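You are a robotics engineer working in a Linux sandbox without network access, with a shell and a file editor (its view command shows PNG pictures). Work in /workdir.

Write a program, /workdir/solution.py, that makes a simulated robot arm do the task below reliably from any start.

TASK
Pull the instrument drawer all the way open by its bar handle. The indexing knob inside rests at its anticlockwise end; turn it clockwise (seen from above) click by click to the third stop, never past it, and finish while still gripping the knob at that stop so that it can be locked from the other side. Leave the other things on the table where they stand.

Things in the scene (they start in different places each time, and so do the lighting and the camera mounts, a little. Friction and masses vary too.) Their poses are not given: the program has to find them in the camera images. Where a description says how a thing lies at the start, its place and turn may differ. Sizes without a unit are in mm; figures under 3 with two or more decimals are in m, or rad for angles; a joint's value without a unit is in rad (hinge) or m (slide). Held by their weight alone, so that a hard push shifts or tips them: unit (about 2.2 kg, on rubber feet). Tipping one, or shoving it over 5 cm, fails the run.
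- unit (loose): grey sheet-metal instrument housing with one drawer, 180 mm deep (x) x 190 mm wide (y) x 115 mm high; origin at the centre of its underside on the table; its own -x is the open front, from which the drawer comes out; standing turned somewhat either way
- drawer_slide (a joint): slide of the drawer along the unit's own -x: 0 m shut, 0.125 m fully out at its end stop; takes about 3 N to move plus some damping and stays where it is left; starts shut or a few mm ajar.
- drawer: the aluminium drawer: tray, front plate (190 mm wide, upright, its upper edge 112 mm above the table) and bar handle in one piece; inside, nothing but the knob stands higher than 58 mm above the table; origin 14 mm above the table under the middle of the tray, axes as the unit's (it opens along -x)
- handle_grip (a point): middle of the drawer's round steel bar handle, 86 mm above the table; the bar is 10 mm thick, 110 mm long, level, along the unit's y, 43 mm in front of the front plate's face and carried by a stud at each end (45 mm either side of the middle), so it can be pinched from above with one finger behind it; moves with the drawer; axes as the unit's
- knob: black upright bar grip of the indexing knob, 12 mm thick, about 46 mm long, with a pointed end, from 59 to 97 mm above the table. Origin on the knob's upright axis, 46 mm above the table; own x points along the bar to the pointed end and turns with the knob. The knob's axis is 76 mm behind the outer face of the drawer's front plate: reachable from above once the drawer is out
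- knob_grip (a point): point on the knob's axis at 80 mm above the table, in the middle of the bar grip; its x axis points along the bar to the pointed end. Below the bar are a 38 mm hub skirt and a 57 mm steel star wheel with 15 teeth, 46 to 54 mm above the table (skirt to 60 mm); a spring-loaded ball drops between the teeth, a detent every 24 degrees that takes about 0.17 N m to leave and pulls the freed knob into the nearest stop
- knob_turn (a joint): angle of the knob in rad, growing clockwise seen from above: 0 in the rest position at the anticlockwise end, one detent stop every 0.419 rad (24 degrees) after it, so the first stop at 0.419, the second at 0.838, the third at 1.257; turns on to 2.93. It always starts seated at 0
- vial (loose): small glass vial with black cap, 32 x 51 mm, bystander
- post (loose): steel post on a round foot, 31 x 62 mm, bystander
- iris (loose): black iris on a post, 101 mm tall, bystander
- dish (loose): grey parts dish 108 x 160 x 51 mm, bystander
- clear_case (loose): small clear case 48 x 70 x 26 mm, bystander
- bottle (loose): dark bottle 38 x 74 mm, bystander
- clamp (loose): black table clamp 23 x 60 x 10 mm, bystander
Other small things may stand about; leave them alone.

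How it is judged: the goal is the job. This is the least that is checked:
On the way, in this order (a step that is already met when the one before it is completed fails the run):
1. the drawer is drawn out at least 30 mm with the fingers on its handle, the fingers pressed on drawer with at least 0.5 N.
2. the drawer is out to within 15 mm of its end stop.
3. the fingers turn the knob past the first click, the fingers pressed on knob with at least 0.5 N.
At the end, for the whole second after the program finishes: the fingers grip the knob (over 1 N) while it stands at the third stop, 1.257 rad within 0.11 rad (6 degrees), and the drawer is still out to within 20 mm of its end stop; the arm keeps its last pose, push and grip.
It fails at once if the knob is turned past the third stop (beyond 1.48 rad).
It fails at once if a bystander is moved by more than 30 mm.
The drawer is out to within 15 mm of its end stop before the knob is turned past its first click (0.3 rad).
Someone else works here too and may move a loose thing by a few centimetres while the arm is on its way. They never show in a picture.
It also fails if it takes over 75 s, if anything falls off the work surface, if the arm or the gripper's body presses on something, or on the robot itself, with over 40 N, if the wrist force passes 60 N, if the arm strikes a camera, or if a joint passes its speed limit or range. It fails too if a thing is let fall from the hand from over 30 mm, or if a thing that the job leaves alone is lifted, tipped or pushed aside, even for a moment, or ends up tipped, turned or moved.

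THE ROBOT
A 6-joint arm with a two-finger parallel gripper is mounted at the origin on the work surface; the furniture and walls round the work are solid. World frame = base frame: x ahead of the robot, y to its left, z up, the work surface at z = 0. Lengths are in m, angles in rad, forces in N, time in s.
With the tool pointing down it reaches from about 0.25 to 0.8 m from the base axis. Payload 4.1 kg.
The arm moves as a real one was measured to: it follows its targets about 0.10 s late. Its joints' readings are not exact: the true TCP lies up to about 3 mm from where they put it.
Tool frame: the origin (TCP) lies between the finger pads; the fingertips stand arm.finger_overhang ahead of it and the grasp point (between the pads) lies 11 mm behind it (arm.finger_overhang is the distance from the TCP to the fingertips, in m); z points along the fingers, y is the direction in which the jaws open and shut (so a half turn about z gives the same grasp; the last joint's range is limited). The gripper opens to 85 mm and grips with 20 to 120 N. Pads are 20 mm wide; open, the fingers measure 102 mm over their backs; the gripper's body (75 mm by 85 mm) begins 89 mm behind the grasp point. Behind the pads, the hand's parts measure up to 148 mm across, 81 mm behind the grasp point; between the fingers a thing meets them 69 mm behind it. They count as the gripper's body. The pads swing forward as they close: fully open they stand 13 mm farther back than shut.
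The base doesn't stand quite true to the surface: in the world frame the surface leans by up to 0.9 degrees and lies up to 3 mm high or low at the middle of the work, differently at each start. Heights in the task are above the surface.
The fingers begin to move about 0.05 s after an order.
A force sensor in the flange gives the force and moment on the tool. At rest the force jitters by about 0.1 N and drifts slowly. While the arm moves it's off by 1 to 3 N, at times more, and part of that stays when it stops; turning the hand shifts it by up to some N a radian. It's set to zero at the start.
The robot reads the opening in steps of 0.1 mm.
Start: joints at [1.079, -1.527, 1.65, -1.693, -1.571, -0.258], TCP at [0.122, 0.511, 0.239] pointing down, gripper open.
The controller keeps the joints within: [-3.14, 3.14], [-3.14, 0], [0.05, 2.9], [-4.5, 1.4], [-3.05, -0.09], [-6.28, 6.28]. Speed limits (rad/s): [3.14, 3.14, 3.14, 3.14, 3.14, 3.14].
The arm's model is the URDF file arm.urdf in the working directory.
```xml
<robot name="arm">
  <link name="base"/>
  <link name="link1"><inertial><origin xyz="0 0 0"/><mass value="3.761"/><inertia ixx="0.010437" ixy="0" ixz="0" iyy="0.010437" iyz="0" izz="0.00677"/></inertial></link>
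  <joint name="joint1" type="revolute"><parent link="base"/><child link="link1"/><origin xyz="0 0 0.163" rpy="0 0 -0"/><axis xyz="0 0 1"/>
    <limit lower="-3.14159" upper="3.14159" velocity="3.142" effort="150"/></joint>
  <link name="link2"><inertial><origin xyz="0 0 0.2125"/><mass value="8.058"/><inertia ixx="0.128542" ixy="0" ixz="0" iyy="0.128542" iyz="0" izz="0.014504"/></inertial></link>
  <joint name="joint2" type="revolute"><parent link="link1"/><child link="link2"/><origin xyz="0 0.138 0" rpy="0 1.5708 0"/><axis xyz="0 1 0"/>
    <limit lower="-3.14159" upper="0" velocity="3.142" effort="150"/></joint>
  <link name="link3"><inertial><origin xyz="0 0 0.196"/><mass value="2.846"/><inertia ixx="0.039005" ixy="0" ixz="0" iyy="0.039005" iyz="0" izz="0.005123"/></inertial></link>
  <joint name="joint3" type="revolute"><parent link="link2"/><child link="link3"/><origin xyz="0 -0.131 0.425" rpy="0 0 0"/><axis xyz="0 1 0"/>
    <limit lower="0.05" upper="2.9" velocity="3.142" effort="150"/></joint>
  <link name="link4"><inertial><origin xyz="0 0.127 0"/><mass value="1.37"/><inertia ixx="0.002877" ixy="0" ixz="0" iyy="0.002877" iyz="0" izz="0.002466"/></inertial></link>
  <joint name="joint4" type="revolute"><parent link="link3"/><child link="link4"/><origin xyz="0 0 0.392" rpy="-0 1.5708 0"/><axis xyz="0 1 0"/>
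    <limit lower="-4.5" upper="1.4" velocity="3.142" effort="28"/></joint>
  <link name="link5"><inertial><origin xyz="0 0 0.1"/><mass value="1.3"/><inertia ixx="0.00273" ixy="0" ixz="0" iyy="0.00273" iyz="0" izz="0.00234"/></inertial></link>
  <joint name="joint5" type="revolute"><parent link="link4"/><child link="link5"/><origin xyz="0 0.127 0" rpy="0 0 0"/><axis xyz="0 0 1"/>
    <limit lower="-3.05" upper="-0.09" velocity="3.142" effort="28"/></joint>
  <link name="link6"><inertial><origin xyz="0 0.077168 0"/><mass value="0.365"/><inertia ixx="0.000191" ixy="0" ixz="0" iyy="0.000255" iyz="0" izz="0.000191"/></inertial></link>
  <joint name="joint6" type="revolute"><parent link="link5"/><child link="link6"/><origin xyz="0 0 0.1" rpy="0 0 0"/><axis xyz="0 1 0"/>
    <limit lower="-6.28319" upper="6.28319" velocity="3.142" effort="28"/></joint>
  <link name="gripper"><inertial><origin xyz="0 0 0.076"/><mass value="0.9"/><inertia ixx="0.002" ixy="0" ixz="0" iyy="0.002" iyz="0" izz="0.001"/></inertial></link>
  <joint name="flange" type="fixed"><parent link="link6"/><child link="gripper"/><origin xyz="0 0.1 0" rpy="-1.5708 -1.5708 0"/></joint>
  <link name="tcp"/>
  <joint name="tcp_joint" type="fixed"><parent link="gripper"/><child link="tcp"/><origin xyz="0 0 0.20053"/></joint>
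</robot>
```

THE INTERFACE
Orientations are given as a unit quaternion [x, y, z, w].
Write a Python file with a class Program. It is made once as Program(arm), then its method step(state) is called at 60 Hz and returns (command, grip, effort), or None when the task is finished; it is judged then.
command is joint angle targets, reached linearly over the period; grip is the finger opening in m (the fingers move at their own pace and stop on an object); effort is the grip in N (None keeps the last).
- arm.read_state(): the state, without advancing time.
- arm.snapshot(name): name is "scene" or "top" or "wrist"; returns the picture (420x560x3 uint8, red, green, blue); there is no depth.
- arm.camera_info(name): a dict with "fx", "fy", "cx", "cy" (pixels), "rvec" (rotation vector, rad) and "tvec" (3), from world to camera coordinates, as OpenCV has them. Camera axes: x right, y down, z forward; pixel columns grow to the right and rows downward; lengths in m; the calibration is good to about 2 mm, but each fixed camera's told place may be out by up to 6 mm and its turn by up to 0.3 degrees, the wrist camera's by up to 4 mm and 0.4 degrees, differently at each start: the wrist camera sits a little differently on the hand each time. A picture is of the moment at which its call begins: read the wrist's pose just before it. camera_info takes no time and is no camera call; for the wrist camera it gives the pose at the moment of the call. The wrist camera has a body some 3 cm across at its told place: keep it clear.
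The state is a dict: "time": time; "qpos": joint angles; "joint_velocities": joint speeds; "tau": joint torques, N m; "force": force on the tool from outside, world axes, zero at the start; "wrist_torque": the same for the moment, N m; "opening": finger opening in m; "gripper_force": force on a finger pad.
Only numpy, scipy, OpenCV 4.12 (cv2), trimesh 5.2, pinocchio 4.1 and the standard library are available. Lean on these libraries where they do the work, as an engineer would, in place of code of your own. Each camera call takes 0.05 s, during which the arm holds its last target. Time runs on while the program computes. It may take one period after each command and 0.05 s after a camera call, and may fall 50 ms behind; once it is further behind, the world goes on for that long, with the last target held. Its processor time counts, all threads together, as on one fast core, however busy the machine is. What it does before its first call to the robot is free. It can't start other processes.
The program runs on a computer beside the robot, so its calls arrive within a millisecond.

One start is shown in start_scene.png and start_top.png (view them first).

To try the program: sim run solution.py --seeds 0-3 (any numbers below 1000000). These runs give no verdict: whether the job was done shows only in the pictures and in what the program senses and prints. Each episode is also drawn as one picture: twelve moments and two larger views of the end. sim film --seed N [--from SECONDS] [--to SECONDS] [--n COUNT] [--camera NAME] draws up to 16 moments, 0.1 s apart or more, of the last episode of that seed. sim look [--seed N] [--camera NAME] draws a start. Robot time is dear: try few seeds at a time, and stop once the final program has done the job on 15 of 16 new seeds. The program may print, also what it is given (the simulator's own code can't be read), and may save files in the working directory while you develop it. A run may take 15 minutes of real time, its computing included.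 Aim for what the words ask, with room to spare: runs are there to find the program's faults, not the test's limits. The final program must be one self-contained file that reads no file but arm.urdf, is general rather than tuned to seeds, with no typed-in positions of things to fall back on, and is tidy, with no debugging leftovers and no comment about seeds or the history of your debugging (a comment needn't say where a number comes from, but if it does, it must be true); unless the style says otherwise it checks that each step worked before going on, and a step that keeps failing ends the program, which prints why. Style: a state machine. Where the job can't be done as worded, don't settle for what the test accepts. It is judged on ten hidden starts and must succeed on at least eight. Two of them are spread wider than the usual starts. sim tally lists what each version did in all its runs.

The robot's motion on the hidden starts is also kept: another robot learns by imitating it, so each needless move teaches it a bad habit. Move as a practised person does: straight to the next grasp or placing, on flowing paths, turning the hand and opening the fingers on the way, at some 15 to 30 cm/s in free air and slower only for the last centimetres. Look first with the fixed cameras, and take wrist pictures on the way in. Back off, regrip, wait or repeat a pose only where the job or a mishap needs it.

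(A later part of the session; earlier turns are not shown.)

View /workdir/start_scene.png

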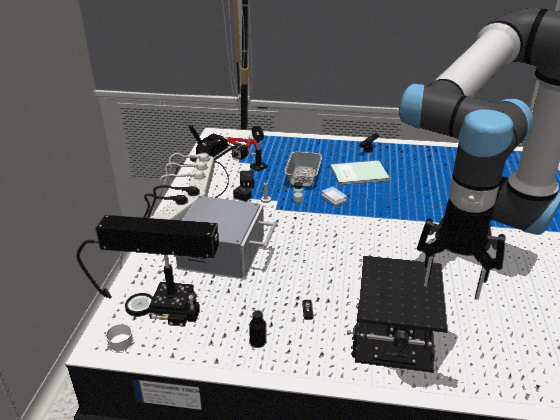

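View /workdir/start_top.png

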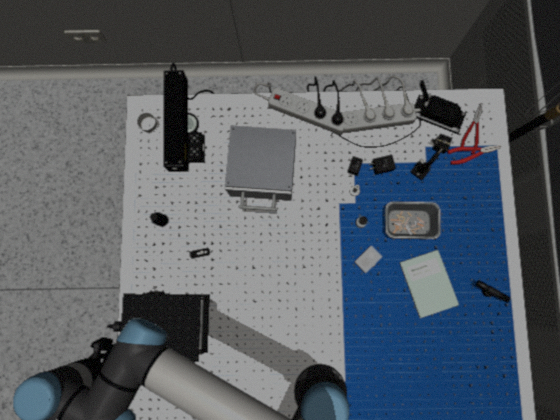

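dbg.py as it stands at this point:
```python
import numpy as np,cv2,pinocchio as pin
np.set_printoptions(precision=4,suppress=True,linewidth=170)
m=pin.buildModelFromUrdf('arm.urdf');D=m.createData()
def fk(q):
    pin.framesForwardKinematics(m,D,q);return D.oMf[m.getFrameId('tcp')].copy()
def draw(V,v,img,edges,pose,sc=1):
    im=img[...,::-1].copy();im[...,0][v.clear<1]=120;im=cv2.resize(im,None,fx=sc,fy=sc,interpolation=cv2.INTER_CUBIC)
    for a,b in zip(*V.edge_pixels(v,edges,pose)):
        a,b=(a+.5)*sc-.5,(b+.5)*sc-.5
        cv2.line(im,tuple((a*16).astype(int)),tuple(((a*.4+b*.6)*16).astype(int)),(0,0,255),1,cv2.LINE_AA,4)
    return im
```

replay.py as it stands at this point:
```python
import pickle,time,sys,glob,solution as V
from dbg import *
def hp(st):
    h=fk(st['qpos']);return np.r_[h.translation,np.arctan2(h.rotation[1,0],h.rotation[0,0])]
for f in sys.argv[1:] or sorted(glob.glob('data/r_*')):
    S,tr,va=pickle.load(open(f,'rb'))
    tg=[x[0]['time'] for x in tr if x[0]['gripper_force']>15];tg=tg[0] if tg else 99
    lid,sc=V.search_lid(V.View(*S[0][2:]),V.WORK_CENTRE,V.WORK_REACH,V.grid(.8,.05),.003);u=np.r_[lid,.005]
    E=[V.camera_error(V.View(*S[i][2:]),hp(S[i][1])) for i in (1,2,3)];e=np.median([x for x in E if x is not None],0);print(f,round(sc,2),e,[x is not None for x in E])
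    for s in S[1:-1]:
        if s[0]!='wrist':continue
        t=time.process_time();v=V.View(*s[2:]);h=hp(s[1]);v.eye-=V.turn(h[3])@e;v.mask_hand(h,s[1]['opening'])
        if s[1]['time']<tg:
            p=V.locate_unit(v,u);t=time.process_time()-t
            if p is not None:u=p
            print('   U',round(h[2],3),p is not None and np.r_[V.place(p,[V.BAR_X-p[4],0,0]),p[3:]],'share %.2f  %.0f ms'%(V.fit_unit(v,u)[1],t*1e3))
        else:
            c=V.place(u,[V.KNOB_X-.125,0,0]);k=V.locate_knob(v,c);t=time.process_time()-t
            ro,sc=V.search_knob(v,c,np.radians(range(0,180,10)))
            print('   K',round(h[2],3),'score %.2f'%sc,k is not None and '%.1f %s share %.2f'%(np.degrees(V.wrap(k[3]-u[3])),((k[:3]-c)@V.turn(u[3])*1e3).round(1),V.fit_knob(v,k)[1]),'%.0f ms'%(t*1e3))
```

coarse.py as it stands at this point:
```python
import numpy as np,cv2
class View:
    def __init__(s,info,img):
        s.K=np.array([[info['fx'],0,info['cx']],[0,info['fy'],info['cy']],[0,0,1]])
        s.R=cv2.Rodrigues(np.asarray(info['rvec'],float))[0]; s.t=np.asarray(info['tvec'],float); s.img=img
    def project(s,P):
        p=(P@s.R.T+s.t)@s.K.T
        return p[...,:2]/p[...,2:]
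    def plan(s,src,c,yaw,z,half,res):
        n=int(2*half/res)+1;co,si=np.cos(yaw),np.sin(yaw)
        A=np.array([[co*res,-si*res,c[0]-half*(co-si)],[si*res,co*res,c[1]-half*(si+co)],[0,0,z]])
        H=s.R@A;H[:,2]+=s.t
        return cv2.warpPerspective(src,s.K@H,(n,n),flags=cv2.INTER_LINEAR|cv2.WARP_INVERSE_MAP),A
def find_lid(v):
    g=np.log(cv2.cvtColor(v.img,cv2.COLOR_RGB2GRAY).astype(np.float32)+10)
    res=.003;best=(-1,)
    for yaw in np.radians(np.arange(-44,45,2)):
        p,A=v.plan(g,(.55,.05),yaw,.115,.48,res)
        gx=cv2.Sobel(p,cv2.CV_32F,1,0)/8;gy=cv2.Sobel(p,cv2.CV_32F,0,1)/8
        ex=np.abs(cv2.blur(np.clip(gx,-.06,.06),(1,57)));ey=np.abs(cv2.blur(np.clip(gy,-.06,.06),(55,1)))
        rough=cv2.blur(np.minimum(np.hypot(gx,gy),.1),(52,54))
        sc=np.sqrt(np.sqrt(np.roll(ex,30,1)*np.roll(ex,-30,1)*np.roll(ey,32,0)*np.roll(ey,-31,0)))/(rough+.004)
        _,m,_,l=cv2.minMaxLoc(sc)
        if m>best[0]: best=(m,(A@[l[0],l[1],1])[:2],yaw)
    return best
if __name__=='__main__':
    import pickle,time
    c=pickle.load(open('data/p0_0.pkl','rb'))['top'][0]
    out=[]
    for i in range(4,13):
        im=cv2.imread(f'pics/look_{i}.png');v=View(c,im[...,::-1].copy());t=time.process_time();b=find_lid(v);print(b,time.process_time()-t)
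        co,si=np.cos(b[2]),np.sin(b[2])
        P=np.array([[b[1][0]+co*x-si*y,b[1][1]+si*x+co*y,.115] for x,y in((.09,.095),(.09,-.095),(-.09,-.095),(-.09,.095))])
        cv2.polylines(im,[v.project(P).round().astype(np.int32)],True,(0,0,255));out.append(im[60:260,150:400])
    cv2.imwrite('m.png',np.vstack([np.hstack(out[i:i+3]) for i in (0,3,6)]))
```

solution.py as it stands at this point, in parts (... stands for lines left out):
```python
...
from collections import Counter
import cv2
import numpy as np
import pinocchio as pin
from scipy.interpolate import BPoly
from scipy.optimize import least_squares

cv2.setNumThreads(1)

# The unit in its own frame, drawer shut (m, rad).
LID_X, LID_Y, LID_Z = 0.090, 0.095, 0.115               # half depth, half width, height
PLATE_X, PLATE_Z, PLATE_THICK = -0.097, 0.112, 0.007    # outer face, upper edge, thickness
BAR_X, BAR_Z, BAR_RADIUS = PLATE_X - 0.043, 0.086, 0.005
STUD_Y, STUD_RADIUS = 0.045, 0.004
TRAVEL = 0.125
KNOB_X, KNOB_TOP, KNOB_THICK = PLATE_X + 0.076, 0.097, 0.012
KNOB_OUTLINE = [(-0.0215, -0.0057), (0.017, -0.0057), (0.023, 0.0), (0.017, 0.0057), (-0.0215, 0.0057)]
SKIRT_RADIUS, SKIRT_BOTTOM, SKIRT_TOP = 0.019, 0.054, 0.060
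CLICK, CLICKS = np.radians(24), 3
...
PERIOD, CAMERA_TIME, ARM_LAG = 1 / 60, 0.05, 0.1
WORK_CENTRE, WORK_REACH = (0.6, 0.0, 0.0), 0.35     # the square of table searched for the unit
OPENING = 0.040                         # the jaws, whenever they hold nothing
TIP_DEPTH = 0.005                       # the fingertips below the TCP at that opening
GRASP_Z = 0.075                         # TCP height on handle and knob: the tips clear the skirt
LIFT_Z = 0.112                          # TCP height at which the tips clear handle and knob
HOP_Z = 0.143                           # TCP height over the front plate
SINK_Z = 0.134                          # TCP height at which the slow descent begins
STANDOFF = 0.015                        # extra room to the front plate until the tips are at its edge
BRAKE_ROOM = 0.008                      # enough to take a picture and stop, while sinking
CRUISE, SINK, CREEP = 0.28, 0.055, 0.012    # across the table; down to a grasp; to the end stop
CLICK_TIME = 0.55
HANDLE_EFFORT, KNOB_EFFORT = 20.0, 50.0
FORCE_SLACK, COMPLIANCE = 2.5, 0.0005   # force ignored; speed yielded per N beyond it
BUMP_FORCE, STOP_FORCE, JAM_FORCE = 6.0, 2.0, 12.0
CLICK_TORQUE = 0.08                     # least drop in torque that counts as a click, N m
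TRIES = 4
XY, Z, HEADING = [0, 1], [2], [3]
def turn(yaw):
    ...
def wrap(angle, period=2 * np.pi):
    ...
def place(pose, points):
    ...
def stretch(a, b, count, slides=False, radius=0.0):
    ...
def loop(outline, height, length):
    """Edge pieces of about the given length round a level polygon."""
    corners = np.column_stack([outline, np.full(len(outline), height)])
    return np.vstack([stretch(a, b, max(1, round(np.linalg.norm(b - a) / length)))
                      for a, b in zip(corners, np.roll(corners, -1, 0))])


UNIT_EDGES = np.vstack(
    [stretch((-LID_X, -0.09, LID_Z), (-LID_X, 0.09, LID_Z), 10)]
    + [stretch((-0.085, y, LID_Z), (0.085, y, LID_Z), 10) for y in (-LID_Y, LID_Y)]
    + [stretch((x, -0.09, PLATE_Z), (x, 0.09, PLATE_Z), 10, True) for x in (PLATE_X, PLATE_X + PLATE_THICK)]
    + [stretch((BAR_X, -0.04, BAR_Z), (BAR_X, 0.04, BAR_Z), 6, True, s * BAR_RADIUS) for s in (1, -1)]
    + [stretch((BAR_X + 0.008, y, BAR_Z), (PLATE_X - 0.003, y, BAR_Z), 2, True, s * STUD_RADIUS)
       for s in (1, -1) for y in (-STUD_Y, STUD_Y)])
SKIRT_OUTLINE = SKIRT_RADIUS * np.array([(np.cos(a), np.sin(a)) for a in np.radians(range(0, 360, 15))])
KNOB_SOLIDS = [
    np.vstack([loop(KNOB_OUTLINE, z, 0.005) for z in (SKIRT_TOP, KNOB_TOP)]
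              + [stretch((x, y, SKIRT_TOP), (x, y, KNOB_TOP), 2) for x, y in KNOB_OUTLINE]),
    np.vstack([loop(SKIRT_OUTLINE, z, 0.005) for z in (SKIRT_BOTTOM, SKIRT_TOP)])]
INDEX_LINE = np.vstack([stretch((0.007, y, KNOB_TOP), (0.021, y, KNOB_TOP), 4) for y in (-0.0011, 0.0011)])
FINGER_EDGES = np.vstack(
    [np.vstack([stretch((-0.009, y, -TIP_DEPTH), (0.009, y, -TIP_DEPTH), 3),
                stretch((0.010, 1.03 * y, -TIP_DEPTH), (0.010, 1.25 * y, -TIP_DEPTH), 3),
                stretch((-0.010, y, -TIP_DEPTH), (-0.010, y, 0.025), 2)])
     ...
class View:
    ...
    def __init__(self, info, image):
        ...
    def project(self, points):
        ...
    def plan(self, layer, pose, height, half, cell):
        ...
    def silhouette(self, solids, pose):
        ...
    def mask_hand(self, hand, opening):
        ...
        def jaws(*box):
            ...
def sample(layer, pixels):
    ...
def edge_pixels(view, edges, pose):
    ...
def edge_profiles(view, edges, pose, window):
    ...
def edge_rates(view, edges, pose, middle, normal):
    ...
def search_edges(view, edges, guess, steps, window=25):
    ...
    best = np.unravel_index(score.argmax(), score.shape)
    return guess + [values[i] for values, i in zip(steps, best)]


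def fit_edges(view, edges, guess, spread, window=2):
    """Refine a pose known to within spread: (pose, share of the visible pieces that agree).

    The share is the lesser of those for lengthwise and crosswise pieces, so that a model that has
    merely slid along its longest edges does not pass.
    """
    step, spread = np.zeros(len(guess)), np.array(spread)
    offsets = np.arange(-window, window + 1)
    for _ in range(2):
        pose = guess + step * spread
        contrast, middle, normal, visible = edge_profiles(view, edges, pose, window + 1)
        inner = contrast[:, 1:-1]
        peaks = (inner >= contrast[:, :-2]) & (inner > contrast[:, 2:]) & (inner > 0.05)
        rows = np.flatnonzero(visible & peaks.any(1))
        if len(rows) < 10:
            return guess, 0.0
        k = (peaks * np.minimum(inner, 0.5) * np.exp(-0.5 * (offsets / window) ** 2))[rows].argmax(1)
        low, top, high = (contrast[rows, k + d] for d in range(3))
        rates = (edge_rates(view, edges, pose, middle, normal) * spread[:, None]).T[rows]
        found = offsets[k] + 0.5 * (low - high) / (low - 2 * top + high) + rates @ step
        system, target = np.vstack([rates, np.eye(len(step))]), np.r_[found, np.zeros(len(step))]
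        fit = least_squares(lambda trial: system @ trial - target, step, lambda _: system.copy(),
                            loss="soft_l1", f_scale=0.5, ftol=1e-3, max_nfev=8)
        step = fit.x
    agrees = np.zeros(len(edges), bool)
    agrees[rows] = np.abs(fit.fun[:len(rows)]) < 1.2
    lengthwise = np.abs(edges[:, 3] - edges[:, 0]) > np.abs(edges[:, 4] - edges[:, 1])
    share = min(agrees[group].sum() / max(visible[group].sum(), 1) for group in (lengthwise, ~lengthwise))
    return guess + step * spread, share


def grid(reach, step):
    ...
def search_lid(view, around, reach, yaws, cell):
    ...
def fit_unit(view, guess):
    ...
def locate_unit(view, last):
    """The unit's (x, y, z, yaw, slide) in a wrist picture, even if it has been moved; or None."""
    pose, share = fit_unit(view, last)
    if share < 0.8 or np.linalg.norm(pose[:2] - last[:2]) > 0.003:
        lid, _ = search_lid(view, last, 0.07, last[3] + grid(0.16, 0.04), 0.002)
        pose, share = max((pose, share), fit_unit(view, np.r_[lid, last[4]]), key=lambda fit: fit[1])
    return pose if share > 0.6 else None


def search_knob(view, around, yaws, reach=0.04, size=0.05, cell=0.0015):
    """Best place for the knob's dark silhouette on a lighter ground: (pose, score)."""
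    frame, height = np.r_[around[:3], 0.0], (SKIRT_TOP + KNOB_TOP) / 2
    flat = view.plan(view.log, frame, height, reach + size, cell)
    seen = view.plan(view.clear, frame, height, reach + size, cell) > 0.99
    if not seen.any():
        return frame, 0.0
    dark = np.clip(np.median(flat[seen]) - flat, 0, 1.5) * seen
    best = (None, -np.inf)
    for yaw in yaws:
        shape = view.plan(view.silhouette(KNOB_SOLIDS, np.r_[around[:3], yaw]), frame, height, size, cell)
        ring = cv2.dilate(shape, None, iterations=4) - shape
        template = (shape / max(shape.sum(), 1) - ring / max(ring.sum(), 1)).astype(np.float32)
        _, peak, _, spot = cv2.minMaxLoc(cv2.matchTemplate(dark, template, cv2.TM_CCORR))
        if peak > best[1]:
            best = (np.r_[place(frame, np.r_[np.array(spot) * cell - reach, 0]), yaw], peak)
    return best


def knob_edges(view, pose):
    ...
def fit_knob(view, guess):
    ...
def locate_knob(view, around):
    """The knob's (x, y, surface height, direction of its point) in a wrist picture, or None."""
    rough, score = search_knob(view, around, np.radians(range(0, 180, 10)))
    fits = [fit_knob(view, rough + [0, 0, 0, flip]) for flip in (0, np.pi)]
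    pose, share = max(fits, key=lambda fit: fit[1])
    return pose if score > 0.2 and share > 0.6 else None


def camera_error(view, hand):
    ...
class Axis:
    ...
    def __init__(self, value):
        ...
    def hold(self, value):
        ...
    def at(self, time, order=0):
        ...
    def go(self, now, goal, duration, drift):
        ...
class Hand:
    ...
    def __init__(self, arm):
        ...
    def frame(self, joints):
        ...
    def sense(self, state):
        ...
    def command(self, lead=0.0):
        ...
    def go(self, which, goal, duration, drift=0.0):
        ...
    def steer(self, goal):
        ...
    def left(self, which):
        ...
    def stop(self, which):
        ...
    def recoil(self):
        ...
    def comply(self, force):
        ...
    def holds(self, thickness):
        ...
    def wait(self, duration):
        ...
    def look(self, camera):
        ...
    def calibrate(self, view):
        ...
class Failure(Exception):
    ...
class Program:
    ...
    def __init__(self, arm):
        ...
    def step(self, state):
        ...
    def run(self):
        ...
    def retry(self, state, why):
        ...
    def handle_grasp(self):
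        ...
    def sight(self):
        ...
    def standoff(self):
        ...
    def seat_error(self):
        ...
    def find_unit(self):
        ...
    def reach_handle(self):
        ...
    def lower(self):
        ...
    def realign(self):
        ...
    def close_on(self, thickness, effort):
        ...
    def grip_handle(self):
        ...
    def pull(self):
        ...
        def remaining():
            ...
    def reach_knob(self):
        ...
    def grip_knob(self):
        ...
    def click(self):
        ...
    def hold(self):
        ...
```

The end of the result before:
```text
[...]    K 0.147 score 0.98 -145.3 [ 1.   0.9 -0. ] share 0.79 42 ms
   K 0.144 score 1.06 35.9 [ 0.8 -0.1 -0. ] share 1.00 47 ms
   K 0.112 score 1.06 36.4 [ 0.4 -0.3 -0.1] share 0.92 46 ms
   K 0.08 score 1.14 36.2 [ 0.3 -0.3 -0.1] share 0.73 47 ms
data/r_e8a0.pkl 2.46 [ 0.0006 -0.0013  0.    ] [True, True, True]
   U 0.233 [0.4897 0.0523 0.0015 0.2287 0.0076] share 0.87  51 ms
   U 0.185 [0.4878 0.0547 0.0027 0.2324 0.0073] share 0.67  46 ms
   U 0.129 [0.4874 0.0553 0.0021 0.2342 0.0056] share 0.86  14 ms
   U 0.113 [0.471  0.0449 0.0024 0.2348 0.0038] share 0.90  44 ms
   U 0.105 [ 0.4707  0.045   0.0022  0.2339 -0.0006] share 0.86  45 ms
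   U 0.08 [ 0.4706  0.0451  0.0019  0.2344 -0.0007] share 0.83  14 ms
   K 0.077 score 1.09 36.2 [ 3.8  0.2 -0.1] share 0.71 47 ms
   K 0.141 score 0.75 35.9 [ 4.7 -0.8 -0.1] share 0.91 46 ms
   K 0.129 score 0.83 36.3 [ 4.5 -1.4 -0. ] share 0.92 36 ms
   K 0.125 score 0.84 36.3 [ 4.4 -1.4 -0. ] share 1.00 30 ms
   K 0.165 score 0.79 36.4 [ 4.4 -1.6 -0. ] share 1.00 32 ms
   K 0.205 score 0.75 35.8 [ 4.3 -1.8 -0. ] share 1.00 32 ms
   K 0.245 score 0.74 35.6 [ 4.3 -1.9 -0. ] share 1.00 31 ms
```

```bash
cd /workdir; python3 - <<'E'
s=open('solution.py').read()
def rep(a,b):
    global s
    assert s.count(a)==1,a
    s=s.replace(a,b)
def cut(a,b,new):
    global s
    i=s.index(a);j=s.index(b,i);s=s[:i]+new+s[j:]
cut("    pose, share = fit_unit(view, last)","def search_knob",'''    lid, _ = search_lid(view, last, 0.07, last[3] + grid(0.16, 0.04), 0.002)
    for guess in (np.r_[lid, last[4]], last):
        pose, share = fit_unit(view, guess)
        if share > 0.7:
            return pose
    return None


''')
rep("share = min(agrees[group].sum() / max(visible[group].sum(), 1) for group in (lengthwise, ~lengthwise))","share = np.mean([agrees[kind].sum() / max(visible[kind].sum(), 1) for kind in (lengthwise, ~lengthwise)])")
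rep('''    The share is the lesser of those for lengthwise and crosswise pieces, so that a model that has
    merely slid along its longest edges does not pass.''','''    Lengthwise and crosswise pieces make up half of the share each, so that a model that has merely
    slid along its longest edges does not pass.''')
rep("score > 0.2 and share > 0.6","score > 0.3 and share > 0.65")
rep("UNIT_EDGES = np.vstack(\n",'''def circle(x, y, radius, count):
    angles = np.linspace(0, 2 * np.pi, count, endpoint=False)
    return np.column_stack([x + radius * np.cos(angles), y + radius * np.sin(angles)])


UNIT_EDGES = np.vstack(
''')
rep("    + [stretch((x, -0.09, PLATE_Z)","    + [loop(circle(-SCREW_X, y, SCREW_RADIUS, 8), LID_Z, 0.003) for y in (-SCREW_Y, SCREW_Y)]\n    + [stretch((x, -0.09, PLATE_Z)")
cut("SKIRT_OUTLINE =","KNOB_SOLIDS","")
rep("loop(SKIRT_OUTLINE,","loop(circle(0, 0, SKIRT_RADIUS, 24),")
rep("PLATE_X, PLATE_Z, PLATE_THICK =","SCREW_X, SCREW_Y, SCREW_RADIUS = 0.080, 0.086, 0.0034   # screw heads in the lid\nPLATE_X, PLATE_Z, PLATE_THICK =")
open('solution.py','w').write(s)
E
cat > t8.py <<'E'
import pickle,glob,solution as V
from dbg import *
def hp(st):
    h=fk(st['qpos']);return np.r_[h.translation,np.arctan2(h.rotation[1,0],h.rotation[0,0])]
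r=[]
for f in sorted(glob.glob('data/r_*'))[:10]:
    S,tr,va=pickle.load(open(f,'rb'))
    lid,sc=V.search_lid(V.View(*S[0][2:]),V.WORK_CENTRE,V.WORK_REACH,V.grid(.8,.05),.003);u=np.r_[lid,.005]
    s=S[3];v=V.View(*s[2:]);v.mask_hand(hp(s[1]),.04);p=V.locate_unit(v,u)
    if p is None: continue
    im=v.plan(s[3][...,::-1].copy(),np.r_[V.place(p,[-.09,-.08,0]),p[3]],.115,.02,.0001)
    for e in V.UNIT_EDGES[:46]: cv2.line(im,tuple(((e[:2]-[-.11,-.1])*1e4).astype(int)),tuple(((e[3:5]-[-.11,-.1])*1e4).astype(int)),(0,0,255))
    cv2.putText(im,'%.1f'%(p[4]*1e3),(5,20),0,.7,(0,255,0));r.append(im)
r+=[r[0]*0]*(10-len(r));cv2.imwrite('m.png',np.vstack([np.hstack(r[:5]),np.hstack(r[5:])]))
E
python3 t8.py; python3 replay.py | grep -v '   K'
```

View /workdir/m.png

```bash
cd /workdir; mkdir -p tops; for s in $(seq 100 147); do p=$(sim look --seed $s --camera top | awk '{print $2}'); cp $p tops/$s.png; done; python3 - <<'E'
import pickle,glob,solution as V
from dbg import *
c=pickle.load(open('data/p0_0.pkl','rb'))['top'][0];out=[]
for f in sorted(glob.glob('tops/*')):
    im=cv2.imread(f);v=V.View(c,im[...,::-1].copy());p,sc=V.search_lid(v,V.WORK_CENTRE,V.WORK_REACH,V.grid(.8,.05),.003)
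    P=v.project(V.place(p,[(x,y,.115) for x,y in((.09,.095),(.09,-.095),(-.09,-.095),(-.09,.095))])).round().astype(np.int32)
    cv2.fillConvexPoly(v.clear,P,0);v.clear=cv2.erode(v.clear,None,iterations=8)
    s2=V.search_lid(v,V.WORK_CENTRE,V.WORK_REACH,V.grid(.8,.05),.003)[1]
    cv2.polylines(im,[P],True,(0,0,255));im=im[80:250,150:390].copy();cv2.putText(im,'%s %.2f %.2f'%(f[5:8],sc,s2),(2,165),0,.5,(0,0,200),1);out.append(im)
cv2.imwrite('m2.png',np.vstack([np.hstack(out[i:i+8]) for i in range(0,48,8)]))
E
```

View /workdir/m2.png

```text
data/r_1a32.pkl 2.39 [ 0.0039 -0.0005 -0.    ] [True, True, True]
   U 0.236 [ 0.5085  0.1037 -0.001  -0.3685  0.007 ] share 1.00  41 ms
   U 0.208 [ 0.5084  0.1033 -0.0021 -0.3667  0.007 ] share 1.00  28 ms
   U 0.141 [ 0.5076  0.1031 -0.0019 -0.3611  0.0061] share 0.98  31 ms
   U 0.11 [ 0.5076  0.1036 -0.0017 -0.3651  0.0067] share 0.89  22 ms
   U 0.078 [ 0.5072  0.1031 -0.0022 -0.3627  0.0058] share 0.90  25 ms
data/r_4778.pkl 2.46 [-0.0007  0.0015  0.    ] [True, True, True]
   U 0.233 [ 0.51    0.1354 -0.0003  0.0451  0.0088] share 0.98  28 ms
   U 0.185 [0.5092 0.1356 0.0001 0.0471 0.0087] share 0.89  24 ms
   U 0.127 [0.5087 0.1359 0.0009 0.0502 0.0085] share 0.95  24 ms
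   U 0.103 [0.5178 0.149  0.0008 0.0506 0.0086] share 1.00  20 ms
   U 0.111 [0.5176 0.1489 0.0012 0.0506 0.0084] share 0.98  20 ms
   U 0.104 [0.5177 0.1489 0.0003 0.0523 0.0085] share 0.95  19 ms
   U 0.078 [0.5177 0.1489 0.0002 0.0536 0.0073] share 0.84  19 ms
data/r_505b.pkl 2.51 [-0.0006 -0.0009  0.    ] [True, True, True]
   U 0.236 [0.47   0.184  0.005  0.0552 0.0099] share 0.95  26 ms
   U 0.206 [0.4691 0.1827 0.0062 0.0583 0.0101] share 0.94  26 ms
   U 0.148 [0.4684 0.1826 0.0075 0.0597 0.0089] share 0.94  23 ms
   U 0.12 [0.4682 0.1829 0.0072 0.0568 0.0096] share 0.91  20 ms
   U 0.087 [0.4679 0.1828 0.0072 0.0563 0.0095] share 0.90  20 ms
data/r_59bc.pkl 2.06 [-0.0009  0.0031 -0.    ] [True, True, True]
   U 0.233 [0.4633 0.075  0.0006 0.1222 0.0067] share 0.93  28 ms
   U 0.185 [ 0.4627  0.0746 -0.0005  0.1229  0.0066] share 0.97  28 ms
   U 0.126 [ 0.4617  0.0742 -0.0001  0.1293  0.0054] share 0.98  25 ms
   U 0.103 [ 0.4617  0.0743 -0.0003  0.1273  0.0062] share 0.97  21 ms
   U 0.078 [0.4614 0.0745 0.0003 0.1263 0.0062] share 0.93  19 ms
data/r_67ab.pkl 2.41 [0.0004 0.0003 0.    ] [True, True, True]
   U 0.237 [0.5492 0.1312 0.0011 0.3857 0.001 ] share 0.96  37 ms
   U 0.211 [0.5488 0.1307 0.0008 0.3844 0.0007] share 0.97  36 ms
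   U 0.144 [ 0.5485  0.1307  0.0013  0.3845 -0.0002] share 0.93  31 ms
   U 0.113 [ 0.5482  0.1308  0.001   0.3841 -0.0004] share 0.86  31 ms
   U 0.081 [ 0.5479  0.1308  0.0009  0.3835 -0.0006] share 0.74  28 ms
data/r_7585.pkl 2.14 [-0.0021 -0.001   0.    ] [True, True, True]
   U 0.233 False share 0.61  55 ms
   U 0.185 [ 0.415   0.119  -0.0002 -0.3845 -0.0004] share 0.85  34 ms
   U 0.122 [ 0.4153  0.119  -0.0043 -0.3846  0.0014] share 0.94  34 ms
   U 0.098 [ 0.4159  0.1186 -0.0048 -0.3843  0.0014] share 0.88  28 ms
   U 0.074 [ 0.4155  0.1191 -0.0042 -0.386   0.0002] share 0.90  28 ms
data/r_7604.pkl 2.39 [0.     0.0013 0.    ] [True, True, True]
   U 0.236 [0.4594 0.1168 0.0034 0.1681 0.0029] share 0.96  35 ms
   U 0.208 [0.4587 0.1162 0.0041 0.1671 0.003 ] share 1.00  36 ms
   U 0.147 [0.4584 0.116  0.0042 0.1657 0.0028] share 1.00  30 ms
   U 0.117 [0.4582 0.1158 0.0033 0.169  0.0022] share 1.00  30 ms
   U 0.083 [ 0.4581  0.116   0.0033  0.1659 -0.0007] share 0.72  29 ms
data/r_bdb0.pkl 1.96 [ 0.0023  0.0004 -0.    ] [True, True, True]
   U 0.232 [ 0.539   0.1256 -0.0003 -0.4807  0.0062] share 0.98  31 ms
   U 0.191 [ 0.5382  0.1242 -0.0016 -0.4771  0.006 ] share 0.99  31 ms
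   U 0.149 [ 0.5376  0.1241 -0.0007 -0.4737  0.0055] share 0.93  30 ms
data/r_c095.pkl 1.48 [-0.0011  0.0031  0.    ] [True, True, True]
   U 0.237 [0.5308 0.0618 0.0008 0.2031 0.0033] share 0.97  32 ms
   U 0.212 [ 0.5307  0.0619 -0.0016  0.2023  0.0031] share 1.00  32 ms
   U 0.141 [ 0.5296  0.0613 -0.001   0.2056  0.0031] share 0.91  35 ms
   U 0.111 [ 0.5291  0.0614 -0.0002  0.2064  0.003 ] share 0.92  33 ms
   U 0.079 [0.5287 0.0614 0.0002 0.207  0.0029] share 0.93  29 ms
data/r_dc49.pkl 2.12 [-0.0021 -0.0003  0.    ] [True, True, True]
   U 0.237 [ 0.5485  0.2059 -0.0014 -0.0527  0.0064] share 0.85  31 ms
   U 0.212 [ 0.5476  0.2059 -0.0008 -0.0472  0.0062] share 0.92  35 ms
   U 0.141 [ 0.5635  0.1979  0.0004 -0.0449  0.0046] share 0.95  33 ms
   U 0.133 [ 0.5634  0.197   0.001  -0.0469  0.0058] share 1.00  29 ms
   U 0.113 [ 0.5635  0.1966  0.0004 -0.046   0.0056] share 0.92  28 ms
   U 0.08 [ 0.5633  0.1965 -0.     -0.0448  0.0057] share 0.97  29 ms
data/r_e8a0.pkl 2.46 [ 0.0006 -0.0013  0.    ] [True, True, True]
   U 0.233 [ 0.4897  0.0538 -0.0007  0.2282  0.0075] share 0.84  34 ms
   U 0.185 [0.488  0.0545 0.002  0.2326 0.0066] share 0.88  26 ms
   U 0.129 [0.4876 0.0549 0.0013 0.2361 0.007 ] share 0.95  22 ms
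   U 0.113 [0.4711 0.0443 0.0015 0.2377 0.0042] share 0.84  21 ms
   U 0.105 [0.4707 0.0449 0.002  0.2336 0.0046] share 0.95  21 ms
   U 0.08 [0.4706 0.045  0.002  0.2341 0.0045] share 0.93  21 ms
```

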